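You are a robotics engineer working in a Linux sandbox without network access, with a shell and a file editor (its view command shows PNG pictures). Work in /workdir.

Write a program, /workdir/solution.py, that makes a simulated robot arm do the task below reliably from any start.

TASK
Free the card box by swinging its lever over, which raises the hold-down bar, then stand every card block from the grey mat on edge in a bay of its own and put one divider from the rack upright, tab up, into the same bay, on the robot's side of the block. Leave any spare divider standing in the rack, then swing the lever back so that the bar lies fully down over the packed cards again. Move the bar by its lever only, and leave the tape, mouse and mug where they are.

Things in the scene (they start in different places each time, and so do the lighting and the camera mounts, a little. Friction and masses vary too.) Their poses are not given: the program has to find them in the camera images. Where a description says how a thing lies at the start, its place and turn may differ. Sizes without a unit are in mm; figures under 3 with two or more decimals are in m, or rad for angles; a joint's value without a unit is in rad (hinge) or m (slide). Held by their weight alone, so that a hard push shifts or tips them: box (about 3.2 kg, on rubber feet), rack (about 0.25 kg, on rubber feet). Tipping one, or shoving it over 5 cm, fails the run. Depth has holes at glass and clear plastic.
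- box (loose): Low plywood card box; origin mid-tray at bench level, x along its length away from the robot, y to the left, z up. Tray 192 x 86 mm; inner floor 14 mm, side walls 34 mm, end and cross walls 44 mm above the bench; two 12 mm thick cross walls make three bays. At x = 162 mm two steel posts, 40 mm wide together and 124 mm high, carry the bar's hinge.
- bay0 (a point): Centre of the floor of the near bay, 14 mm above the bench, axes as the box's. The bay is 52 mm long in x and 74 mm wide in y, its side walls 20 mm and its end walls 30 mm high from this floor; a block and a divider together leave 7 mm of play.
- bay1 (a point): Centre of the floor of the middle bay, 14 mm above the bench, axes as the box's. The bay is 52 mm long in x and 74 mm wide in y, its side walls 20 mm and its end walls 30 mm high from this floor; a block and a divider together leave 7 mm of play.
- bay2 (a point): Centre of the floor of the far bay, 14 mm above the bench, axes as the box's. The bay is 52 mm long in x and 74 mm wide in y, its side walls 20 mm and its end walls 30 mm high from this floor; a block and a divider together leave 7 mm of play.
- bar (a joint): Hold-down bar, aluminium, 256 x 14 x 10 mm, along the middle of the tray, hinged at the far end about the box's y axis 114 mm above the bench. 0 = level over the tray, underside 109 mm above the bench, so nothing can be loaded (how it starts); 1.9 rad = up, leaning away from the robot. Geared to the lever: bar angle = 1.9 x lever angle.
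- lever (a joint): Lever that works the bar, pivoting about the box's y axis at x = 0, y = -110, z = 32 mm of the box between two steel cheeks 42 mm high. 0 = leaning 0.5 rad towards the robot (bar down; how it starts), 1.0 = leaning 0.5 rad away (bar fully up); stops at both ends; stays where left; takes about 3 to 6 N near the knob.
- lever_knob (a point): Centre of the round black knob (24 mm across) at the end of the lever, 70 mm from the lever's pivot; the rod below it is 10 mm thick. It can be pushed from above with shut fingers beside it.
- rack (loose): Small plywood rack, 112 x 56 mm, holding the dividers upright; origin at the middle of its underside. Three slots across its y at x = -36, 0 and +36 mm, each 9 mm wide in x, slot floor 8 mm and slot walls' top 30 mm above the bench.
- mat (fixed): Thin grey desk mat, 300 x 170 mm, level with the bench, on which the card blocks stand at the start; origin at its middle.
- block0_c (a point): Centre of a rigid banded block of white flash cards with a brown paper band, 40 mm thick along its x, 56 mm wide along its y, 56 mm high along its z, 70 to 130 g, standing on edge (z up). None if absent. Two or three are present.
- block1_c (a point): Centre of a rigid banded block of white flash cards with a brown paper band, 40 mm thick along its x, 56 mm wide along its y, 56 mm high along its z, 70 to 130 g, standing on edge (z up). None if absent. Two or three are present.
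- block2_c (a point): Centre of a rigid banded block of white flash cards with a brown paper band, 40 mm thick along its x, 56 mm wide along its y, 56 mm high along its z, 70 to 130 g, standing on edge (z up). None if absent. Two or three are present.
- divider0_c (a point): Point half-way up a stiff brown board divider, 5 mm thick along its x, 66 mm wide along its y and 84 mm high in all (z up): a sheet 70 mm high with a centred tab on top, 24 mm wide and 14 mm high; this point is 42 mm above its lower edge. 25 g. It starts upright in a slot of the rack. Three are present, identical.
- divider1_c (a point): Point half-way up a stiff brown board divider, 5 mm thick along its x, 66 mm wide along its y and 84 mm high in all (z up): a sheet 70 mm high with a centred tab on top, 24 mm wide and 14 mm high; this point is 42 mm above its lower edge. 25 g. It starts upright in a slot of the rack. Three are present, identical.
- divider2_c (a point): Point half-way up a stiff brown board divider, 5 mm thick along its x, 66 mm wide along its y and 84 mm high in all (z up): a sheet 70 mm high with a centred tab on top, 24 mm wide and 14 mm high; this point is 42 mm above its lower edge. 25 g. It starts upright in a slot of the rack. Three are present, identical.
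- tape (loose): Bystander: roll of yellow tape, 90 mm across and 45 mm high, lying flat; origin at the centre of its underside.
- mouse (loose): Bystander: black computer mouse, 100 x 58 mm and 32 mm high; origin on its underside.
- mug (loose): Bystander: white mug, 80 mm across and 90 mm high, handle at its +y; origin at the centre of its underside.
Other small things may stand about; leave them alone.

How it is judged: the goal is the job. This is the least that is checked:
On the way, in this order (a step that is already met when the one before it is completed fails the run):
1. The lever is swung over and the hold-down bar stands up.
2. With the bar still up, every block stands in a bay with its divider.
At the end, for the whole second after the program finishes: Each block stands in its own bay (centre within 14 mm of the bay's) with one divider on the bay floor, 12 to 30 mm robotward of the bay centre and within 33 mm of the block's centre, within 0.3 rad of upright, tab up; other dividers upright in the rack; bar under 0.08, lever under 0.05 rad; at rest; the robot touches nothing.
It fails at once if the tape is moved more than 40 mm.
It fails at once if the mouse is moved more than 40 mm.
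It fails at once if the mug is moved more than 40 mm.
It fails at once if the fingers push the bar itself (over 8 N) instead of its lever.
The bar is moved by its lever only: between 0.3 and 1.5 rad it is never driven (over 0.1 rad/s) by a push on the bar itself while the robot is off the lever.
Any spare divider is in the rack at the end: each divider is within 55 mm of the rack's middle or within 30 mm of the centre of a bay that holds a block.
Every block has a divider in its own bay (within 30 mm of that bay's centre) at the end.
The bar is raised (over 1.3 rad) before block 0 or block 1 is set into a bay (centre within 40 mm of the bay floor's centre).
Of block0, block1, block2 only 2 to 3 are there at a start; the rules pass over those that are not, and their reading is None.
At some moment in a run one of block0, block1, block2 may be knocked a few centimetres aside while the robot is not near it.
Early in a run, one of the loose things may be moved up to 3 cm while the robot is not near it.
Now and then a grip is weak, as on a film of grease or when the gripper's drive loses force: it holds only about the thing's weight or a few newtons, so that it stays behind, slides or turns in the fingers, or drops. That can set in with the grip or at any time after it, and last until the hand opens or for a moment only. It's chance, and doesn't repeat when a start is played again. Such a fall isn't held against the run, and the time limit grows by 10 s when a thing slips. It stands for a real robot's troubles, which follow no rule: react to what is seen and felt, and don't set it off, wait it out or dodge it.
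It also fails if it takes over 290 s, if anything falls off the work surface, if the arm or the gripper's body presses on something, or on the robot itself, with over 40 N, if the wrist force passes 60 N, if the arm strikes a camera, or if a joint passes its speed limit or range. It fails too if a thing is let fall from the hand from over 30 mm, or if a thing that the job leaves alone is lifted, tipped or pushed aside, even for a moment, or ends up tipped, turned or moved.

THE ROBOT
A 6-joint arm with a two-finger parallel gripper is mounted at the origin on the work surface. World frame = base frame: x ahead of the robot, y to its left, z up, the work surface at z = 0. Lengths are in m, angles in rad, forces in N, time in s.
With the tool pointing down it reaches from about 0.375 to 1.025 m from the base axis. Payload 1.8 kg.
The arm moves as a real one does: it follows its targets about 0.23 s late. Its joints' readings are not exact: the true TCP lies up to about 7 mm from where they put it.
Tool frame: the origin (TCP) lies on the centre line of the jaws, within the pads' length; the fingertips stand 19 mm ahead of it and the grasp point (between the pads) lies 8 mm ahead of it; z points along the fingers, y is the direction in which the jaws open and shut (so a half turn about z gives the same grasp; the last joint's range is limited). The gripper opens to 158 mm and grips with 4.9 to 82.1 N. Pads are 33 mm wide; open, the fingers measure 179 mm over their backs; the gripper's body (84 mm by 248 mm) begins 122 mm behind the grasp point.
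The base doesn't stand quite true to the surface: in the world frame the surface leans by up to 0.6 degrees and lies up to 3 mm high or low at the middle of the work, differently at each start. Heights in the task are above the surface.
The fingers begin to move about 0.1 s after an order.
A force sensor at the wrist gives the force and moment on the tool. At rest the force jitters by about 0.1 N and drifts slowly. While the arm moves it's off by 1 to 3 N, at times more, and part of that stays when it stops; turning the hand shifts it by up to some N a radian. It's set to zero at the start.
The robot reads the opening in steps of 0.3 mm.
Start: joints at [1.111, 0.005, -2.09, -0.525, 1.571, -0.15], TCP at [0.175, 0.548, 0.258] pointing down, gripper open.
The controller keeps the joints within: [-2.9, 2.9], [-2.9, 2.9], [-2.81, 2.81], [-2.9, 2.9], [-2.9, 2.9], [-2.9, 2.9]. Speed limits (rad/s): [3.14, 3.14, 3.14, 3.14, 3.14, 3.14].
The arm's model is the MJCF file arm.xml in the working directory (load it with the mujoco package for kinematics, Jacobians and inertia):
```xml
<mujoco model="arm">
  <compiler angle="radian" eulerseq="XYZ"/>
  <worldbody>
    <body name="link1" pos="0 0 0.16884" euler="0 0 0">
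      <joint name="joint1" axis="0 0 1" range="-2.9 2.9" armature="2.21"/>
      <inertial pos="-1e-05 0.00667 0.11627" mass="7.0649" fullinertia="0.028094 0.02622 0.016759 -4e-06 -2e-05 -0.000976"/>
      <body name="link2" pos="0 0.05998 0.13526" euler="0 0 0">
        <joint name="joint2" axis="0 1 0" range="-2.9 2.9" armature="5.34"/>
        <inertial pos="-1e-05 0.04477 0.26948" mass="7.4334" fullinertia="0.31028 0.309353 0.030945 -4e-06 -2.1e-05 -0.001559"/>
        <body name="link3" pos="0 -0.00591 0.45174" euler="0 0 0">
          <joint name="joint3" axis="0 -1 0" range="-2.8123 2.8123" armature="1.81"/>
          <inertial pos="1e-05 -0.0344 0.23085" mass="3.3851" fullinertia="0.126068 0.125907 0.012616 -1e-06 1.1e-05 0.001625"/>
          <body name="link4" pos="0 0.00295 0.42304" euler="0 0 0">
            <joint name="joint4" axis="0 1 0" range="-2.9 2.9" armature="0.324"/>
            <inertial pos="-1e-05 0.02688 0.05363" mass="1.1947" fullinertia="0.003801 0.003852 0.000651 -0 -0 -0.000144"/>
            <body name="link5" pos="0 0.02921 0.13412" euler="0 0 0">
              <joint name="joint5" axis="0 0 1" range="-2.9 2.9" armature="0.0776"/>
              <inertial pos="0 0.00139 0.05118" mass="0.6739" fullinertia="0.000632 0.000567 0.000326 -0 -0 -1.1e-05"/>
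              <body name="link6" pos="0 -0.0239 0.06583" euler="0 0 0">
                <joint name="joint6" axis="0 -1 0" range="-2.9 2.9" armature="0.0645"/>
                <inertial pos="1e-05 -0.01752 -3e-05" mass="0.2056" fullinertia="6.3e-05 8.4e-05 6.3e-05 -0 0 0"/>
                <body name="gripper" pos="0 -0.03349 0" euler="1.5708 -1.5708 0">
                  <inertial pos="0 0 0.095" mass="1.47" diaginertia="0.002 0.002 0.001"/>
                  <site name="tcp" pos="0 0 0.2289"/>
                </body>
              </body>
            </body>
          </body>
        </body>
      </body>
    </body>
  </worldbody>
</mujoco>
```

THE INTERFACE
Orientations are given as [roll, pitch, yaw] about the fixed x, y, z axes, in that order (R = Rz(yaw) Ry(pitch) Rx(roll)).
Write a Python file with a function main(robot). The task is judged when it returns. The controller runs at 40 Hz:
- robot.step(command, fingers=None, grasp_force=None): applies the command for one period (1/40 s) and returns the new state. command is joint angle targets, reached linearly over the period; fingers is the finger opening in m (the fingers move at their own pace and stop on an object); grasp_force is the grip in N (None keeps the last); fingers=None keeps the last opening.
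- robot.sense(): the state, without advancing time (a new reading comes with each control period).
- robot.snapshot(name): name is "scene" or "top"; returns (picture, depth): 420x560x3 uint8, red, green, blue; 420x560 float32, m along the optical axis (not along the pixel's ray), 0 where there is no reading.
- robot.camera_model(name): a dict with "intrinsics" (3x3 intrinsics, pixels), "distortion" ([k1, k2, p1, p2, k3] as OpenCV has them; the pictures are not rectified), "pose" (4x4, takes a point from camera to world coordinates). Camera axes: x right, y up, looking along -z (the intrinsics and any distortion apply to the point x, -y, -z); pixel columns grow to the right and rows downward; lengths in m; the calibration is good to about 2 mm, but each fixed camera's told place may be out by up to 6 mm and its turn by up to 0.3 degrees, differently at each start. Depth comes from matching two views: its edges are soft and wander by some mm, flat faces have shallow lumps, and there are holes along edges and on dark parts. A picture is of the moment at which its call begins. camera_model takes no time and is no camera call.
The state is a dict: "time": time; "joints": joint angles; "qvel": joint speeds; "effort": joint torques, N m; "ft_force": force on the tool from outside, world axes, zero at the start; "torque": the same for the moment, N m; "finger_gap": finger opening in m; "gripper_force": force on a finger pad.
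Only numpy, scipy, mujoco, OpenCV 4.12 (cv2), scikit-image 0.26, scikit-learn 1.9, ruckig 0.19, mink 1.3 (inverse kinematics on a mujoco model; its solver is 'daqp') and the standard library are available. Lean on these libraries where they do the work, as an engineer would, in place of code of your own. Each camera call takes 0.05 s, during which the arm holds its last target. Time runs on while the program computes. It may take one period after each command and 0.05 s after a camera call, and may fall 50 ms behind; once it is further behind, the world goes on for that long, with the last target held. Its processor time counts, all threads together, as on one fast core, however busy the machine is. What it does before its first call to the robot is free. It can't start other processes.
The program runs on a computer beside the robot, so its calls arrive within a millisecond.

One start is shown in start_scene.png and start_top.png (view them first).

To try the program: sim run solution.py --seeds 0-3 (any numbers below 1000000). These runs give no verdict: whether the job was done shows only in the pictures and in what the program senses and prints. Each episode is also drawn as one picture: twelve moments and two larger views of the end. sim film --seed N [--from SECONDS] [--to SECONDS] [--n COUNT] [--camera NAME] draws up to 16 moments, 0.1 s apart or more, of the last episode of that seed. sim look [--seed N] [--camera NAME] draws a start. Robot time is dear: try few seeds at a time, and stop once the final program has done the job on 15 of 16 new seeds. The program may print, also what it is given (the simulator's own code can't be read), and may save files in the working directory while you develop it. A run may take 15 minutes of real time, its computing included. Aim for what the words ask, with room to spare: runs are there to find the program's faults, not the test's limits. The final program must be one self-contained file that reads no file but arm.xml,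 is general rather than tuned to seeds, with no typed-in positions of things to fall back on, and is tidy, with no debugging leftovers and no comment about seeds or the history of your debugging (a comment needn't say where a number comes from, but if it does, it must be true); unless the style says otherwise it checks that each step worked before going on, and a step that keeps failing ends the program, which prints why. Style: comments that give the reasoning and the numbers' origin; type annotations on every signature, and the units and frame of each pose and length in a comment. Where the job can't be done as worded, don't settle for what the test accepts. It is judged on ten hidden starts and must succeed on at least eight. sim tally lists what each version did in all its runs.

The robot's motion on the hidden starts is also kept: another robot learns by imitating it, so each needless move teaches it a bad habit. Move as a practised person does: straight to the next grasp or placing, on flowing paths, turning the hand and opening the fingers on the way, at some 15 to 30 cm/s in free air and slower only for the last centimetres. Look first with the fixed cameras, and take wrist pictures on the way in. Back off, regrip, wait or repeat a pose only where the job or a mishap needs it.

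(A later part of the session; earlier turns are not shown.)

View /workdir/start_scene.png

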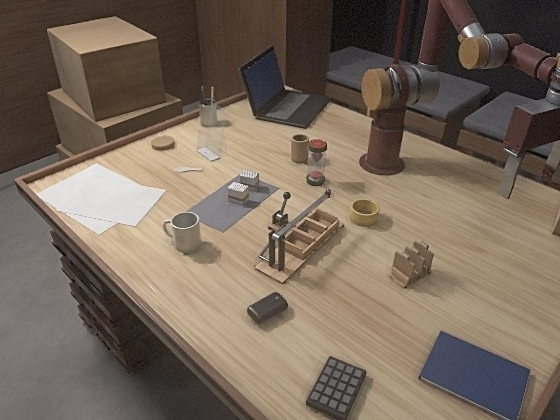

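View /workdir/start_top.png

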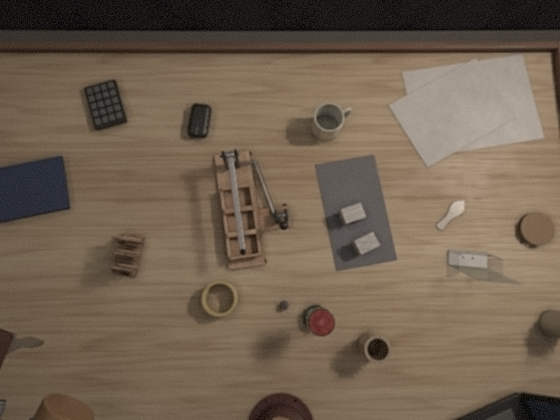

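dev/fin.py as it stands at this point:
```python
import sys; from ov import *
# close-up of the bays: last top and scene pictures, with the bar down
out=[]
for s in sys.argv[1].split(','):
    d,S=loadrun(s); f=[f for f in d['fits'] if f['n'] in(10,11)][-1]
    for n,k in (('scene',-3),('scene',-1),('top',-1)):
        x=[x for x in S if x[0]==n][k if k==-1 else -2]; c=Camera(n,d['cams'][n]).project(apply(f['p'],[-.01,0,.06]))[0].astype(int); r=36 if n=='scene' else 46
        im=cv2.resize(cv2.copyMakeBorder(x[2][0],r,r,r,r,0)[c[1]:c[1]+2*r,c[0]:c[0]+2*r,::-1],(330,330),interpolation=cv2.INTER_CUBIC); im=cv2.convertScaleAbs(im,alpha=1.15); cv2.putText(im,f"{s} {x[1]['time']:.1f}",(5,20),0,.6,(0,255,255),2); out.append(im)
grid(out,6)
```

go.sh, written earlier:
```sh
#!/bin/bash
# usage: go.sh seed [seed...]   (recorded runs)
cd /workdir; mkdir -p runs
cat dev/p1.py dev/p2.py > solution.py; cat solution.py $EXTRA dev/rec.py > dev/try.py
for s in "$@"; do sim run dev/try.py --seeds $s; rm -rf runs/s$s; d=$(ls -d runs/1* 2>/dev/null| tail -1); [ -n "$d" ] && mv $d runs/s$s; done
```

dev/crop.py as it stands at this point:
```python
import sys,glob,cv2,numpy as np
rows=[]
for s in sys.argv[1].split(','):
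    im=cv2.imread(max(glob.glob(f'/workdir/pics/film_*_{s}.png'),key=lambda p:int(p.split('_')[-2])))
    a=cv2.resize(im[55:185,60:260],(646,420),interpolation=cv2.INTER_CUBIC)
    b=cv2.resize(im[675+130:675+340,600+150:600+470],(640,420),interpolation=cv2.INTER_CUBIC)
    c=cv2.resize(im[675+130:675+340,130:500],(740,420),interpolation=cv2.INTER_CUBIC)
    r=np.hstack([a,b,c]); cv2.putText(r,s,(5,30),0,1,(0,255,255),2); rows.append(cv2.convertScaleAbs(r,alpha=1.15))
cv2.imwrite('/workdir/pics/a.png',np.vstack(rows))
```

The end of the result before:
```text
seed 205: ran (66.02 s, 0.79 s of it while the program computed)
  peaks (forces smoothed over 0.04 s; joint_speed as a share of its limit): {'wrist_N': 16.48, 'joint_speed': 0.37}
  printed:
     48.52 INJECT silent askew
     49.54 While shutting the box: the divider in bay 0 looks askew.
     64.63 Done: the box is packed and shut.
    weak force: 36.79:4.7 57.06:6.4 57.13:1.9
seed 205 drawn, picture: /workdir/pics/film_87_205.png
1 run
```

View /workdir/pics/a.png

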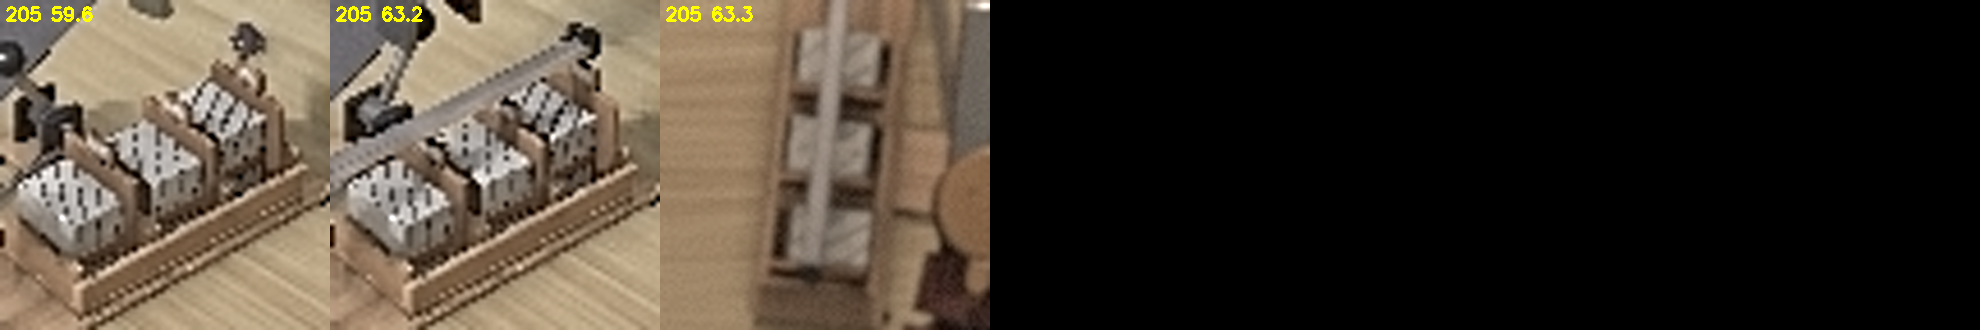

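```bash
cd /workdir; echo "{3:2.0}" > dev/drop.txt; EXTRA=dev/x_drop.py dev/go.sh 27; python dev/fin.py 27
```

View /workdir/pics/a.png

```text
seed 27: ran (56.13 s, 0.75 s of it while the program computed)
  peaks (forces smoothed over 0.04 s; joint_speed as a share of its limit): {'wrist_N': 21.08, 'joint_speed': 0.42}
  printed:
     11.79 While putting a block into bay 0: the grip went weak, so the load was set back.
     24.92 INJECT
     25.19 While putting a block into bay 1: the load has slipped from the fingers.
     54.74 Done: the box is packed and shut.
seed 27 drawn, picture: /workdir/pics/film_88_27.png
1 run
```

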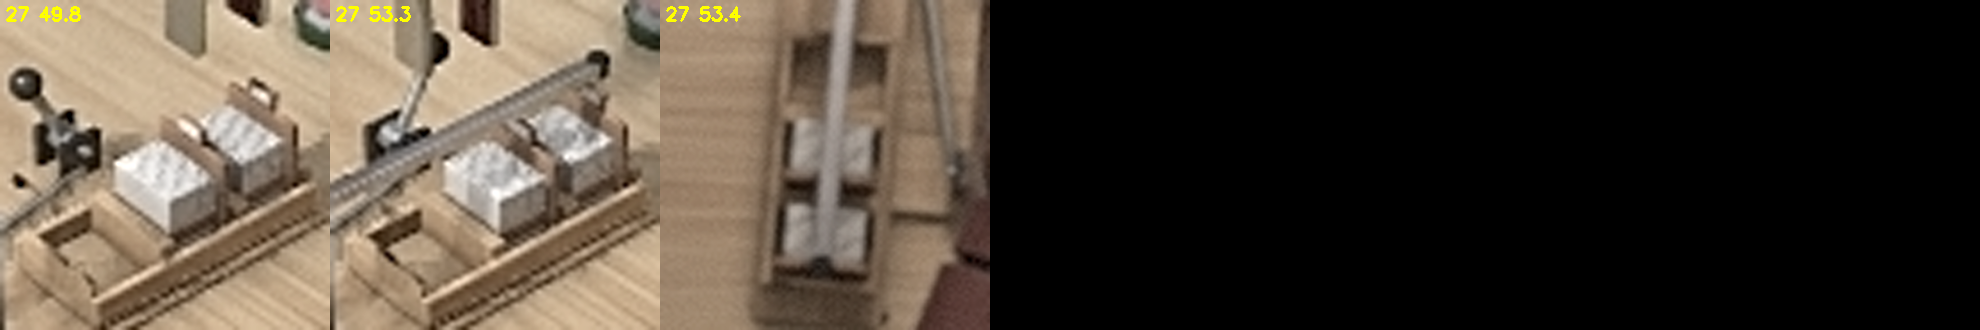

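```bash
cd /workdir; cat > dev/x_dropdiv.py <<'E'

_m2=main
def main(robot):
    class W:
        t0=None;k=0
        def __getattr__(s,k): return getattr(robot,k)
        def step(s,q,fingers=None,grasp_force=None):
            st=robot.sense()
            if s.k==0:
                if fingers==0 and st['finger_gap']<.007: s.t0=s.t0 or st['time']
                else: s.t0=None
            if s.t0 and st['time']>s.t0+1.8 and s.k<5 and fingers==0:
                if s.k==0: print('INJECT')
                s.k+=1; fingers=.007
            return robot.step(q,fingers=fingers,grasp_force=grasp_force)
    _m2(W())
E
EXTRA=dev/x_dropdiv.py dev/go.sh 27; python dev/fin.py 27
```

View /workdir/pics/a.png

```text
seed 27: ran (77.39 s, 1.42 s of it while the program computed)
  peaks (forces smoothed over 0.04 s; joint_speed as a share of its limit): {'wrist_N': 31.52, 'joint_speed': 0.54}
  printed:
     26.47 INJECT
     26.77 While putting in divider 1: the load has slipped from the fingers.
     38.77 While picking up what was dropped: there was no room to stand it up, so it was laid on the mat.
     75.78 Done: the box is packed and shut.
    weak force: 24.64:6.0 26.67:0.0 56.96:7.0
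seed 27 drawn, picture: /workdir/pics/film_89_27.png
1 run
```

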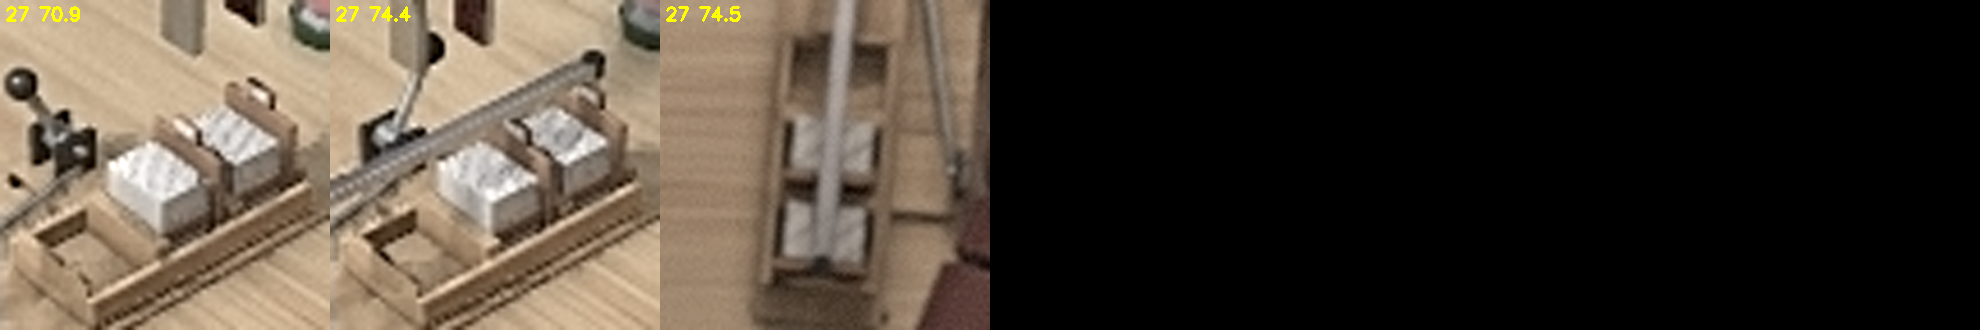

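```bash
cd /workdir; cat dev/p1.py dev/p2.py dev/p3.py > solution.py; awk 'length>120' solution.py; md5sum solution.py; python - <<'E'
import ast,re
src=open('solution.py').read(); t=ast.parse(src)
for n in ast.walk(t):
    if isinstance(n,ast.FunctionDef):
        if n.returns is None or any(a.annotation is None for a in n.args.args if a.arg!='self'): print('unannotated',n.name)
        if len(re.findall(r'\b'+n.name+r'\b',src))<2 and n.name not in('main','__init__'): print('unused',n.name)
print(re.findall(r'.*\bseeds?\b.*',src))
E
cat > dev/crop.py <<'E'
import sys,glob,cv2,numpy as np
rows=[]
for s in sys.argv[1].split(','):
    im=cv2.imread(max(glob.glob(f'/workdir/pics/film_*_{s}.png'),key=lambda p:int(p.split('_')[-2])))
    R=lambda x,w:cv2.resize(x,(w,440),interpolation=cv2.INTER_CUBIC)
    r=np.hstack([R(im[55:185,50:260],640),R(im[675+110:675+370,600+100:600+520],640),R(im[675+185:675+290,600+235:600+405],712)]); cv2.putText(r,s,(5,30),0,1,(0,255,255),2); rows.append(cv2.convertScaleAbs(r,alpha=1.15))
cv2.imwrite('/workdir/pics/a.png',np.vstack(rows))
E
sim run solution.py --seeds 400-403; python dev/crop.py 400,401,402,403
```

View /workdir/pics/a.png

```text
51ed5a57fb6dcbd23a8538468f8b0e51  solution.py
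[]
seed 400: ran (59.12 s, 1.09 s of it while the program computed)
  peaks (forces smoothed over 0.04 s; joint_speed as a share of its limit): {'wrist_N': 20.48, 'joint_speed': 0.3}
  printed:
    Done: the box is packed and shut.
seed 401: ran (57.49 s, 0.92 s of it while the program computed)
  peaks (forces smoothed over 0.04 s; joint_speed as a share of its limit): {'wrist_N': 16.7, 'joint_speed': 0.4}
  printed:
    Done: the box is packed and shut.
seed 402: ran (59.64 s, 0.92 s of it while the program computed)
  peaks (forces smoothed over 0.04 s; joint_speed as a share of its limit): {'wrist_N': 14.91, 'joint_speed': 0.45}
  printed:
    Done: the box is packed and shut.
seed 403: ran (58.63 s, 1.13 s of it while the program computed)
  peaks (forces smoothed over 0.04 s; joint_speed as a share of its limit): {'wrist_N': 17.05, 'joint_speed': 0.37}
  printed:
    Done: the box is packed and shut.
seed 400 drawn, picture: /workdir/pics/film_93_400.png
seed 401 drawn, picture: /workdir/pics/film_93_401.png
seed 402 drawn, picture: /workdir/pics/film_93_402.png
seed 403 drawn, picture: /workdir/pics/film_93_403.png
4 run
```

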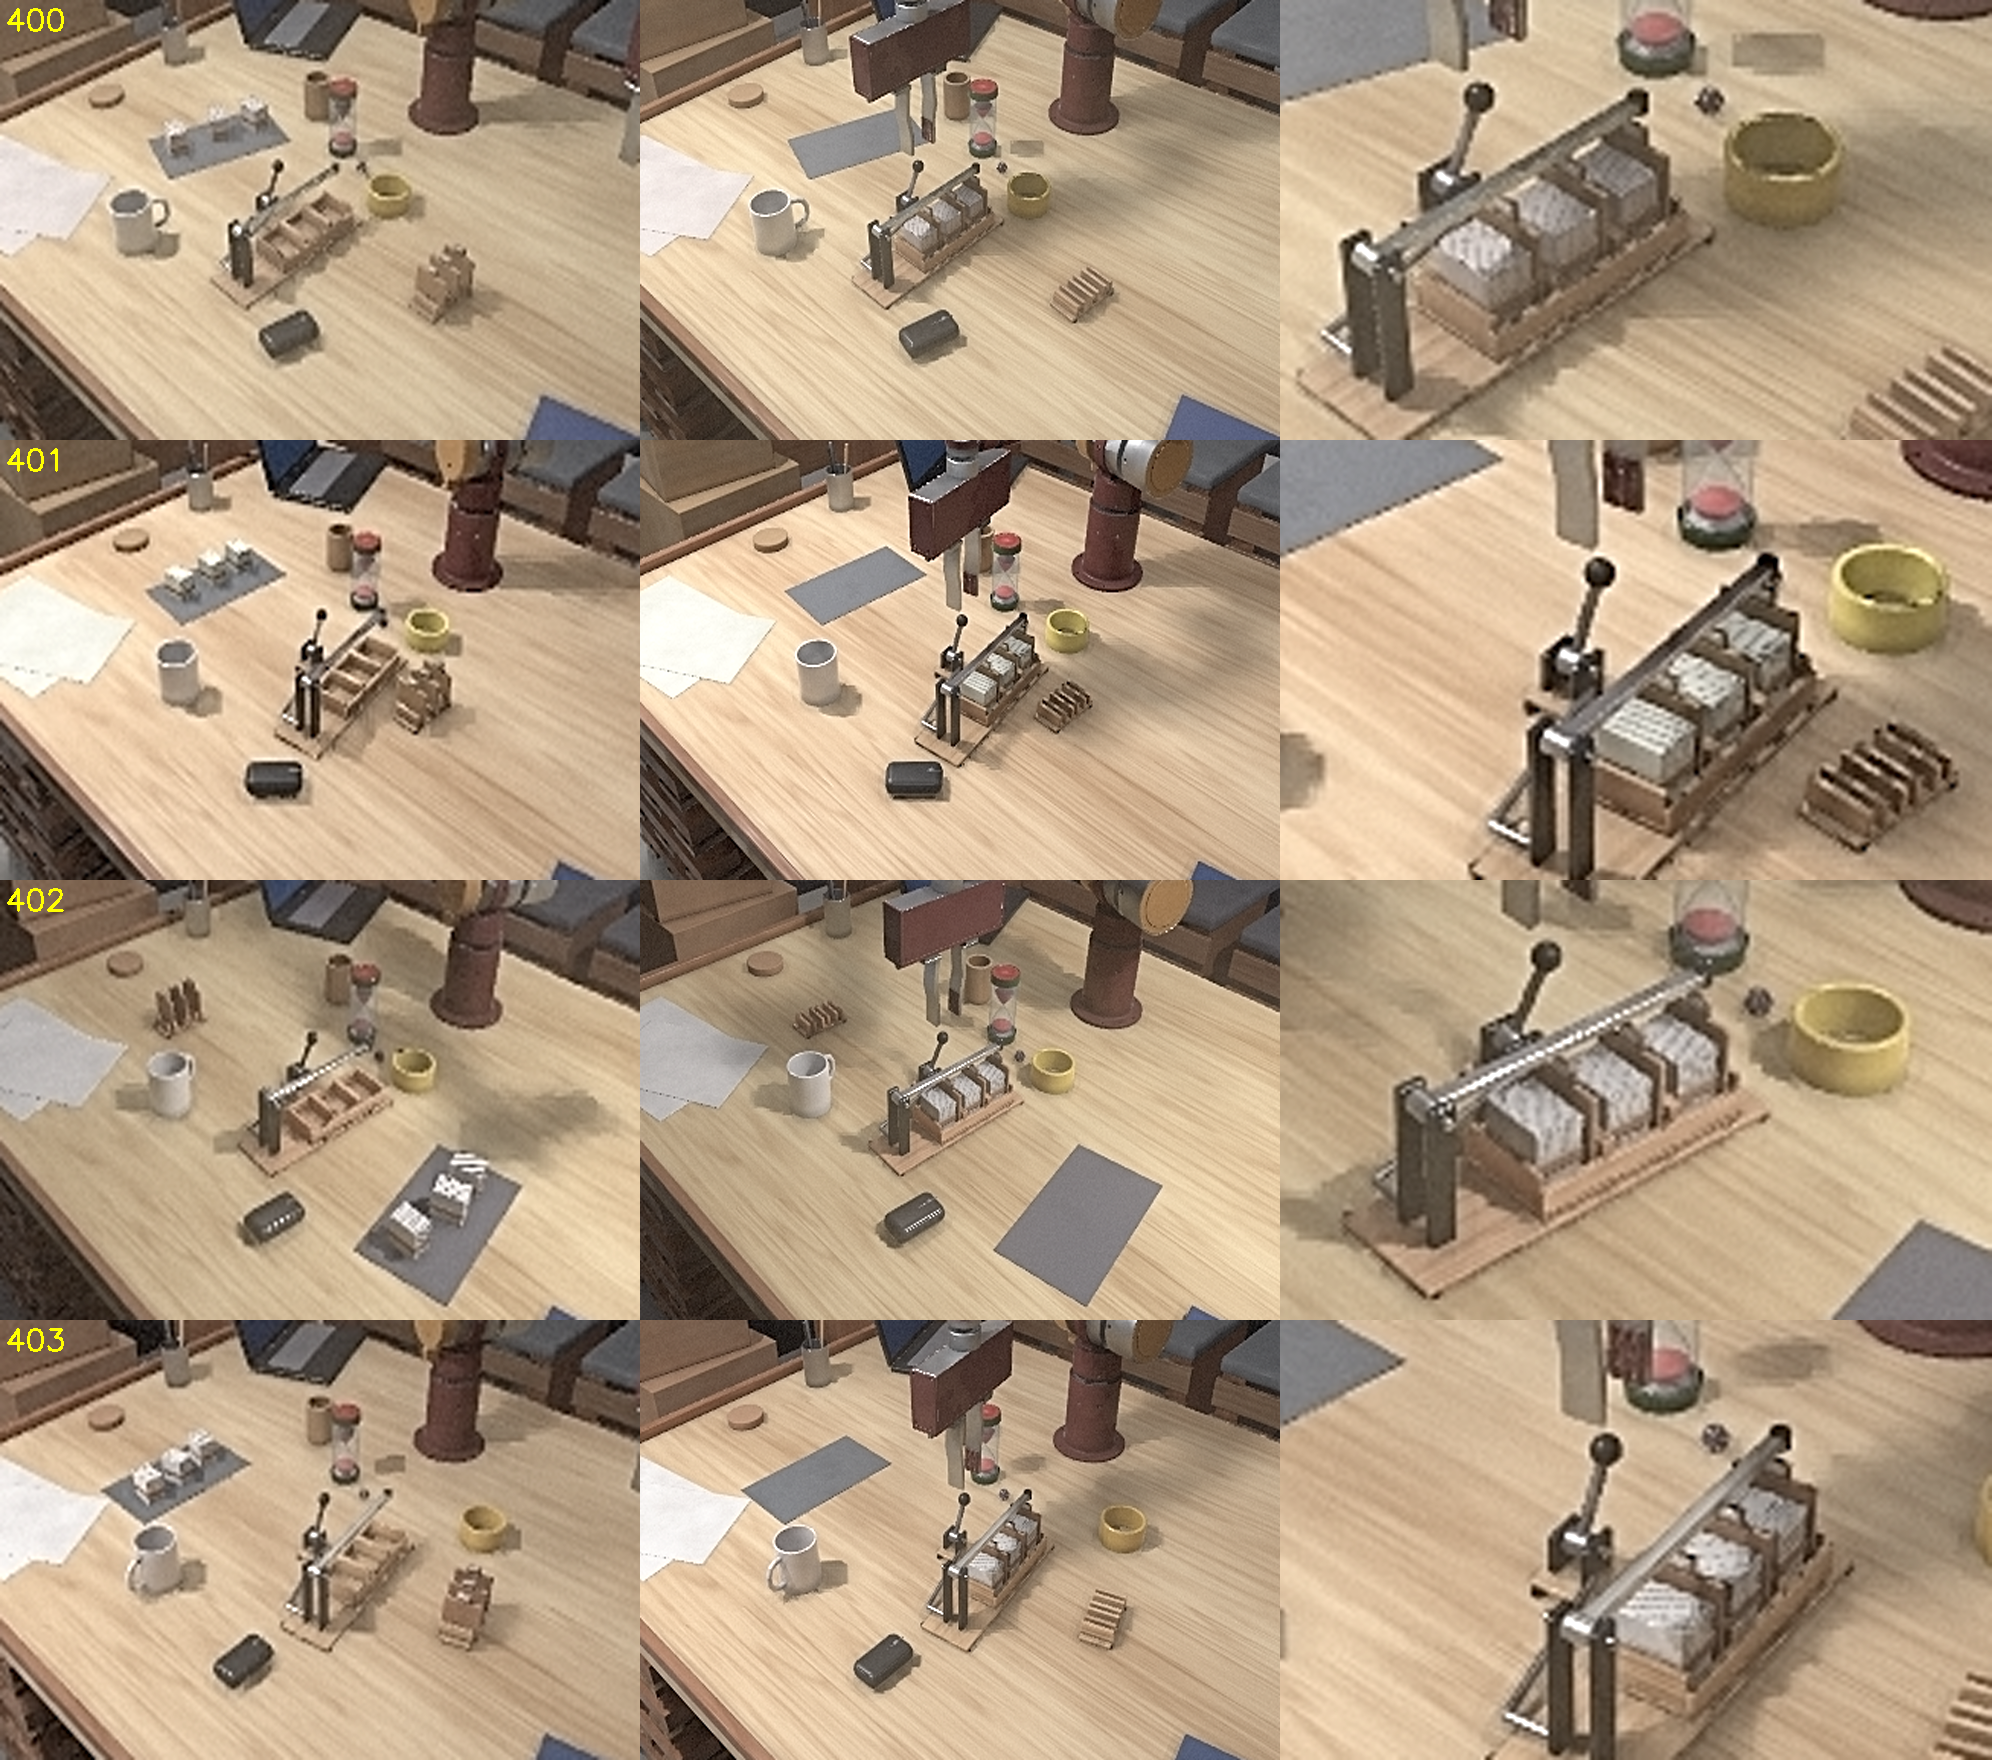

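```bash
cd /workdir; sim run solution.py --seeds 404-407; python dev/crop.py 404,405,406,407
```

View /workdir/pics/a.png

```text
seed 404: ran (70.83 s, 0.93 s of it while the program computed)
  peaks (forces smoothed over 0.04 s; joint_speed as a share of its limit): {'wrist_N': 16.67, 'joint_speed': 0.33}
  printed:
    While putting in divider 3: a block has been knocked into the divider's gap.
    Done: the box is packed and shut.
seed 405: ran (42.08 s, 0.65 s of it while the program computed)
  peaks (forces smoothed over 0.04 s; joint_speed as a share of its limit): {'wrist_N': 16.59, 'joint_speed': 0.31}
  printed:
    Done: the box is packed and shut.
seed 406: ran (55.59 s, 0.77 s of it while the program computed)
  peaks (forces smoothed over 0.04 s; joint_speed as a share of its limit): {'wrist_N': 17.18, 'joint_speed': 0.41}
  printed:
    Done: the box is packed and shut.
seed 407: ran (45.47 s, 0.77 s of it while the program computed)
  peaks (forces smoothed over 0.04 s; joint_speed as a share of its limit): {'wrist_N': 15.03, 'joint_speed': 0.36}
  printed:
    Done: the box is packed and shut.
seed 404 drawn, picture: /workdir/pics/film_97_404.png
seed 405 drawn, picture: /workdir/pics/film_97_405.png
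seed 406 drawn, picture: /workdir/pics/film_97_406.png
seed 407 drawn, picture: /workdir/pics/film_97_407.png
4 run
```

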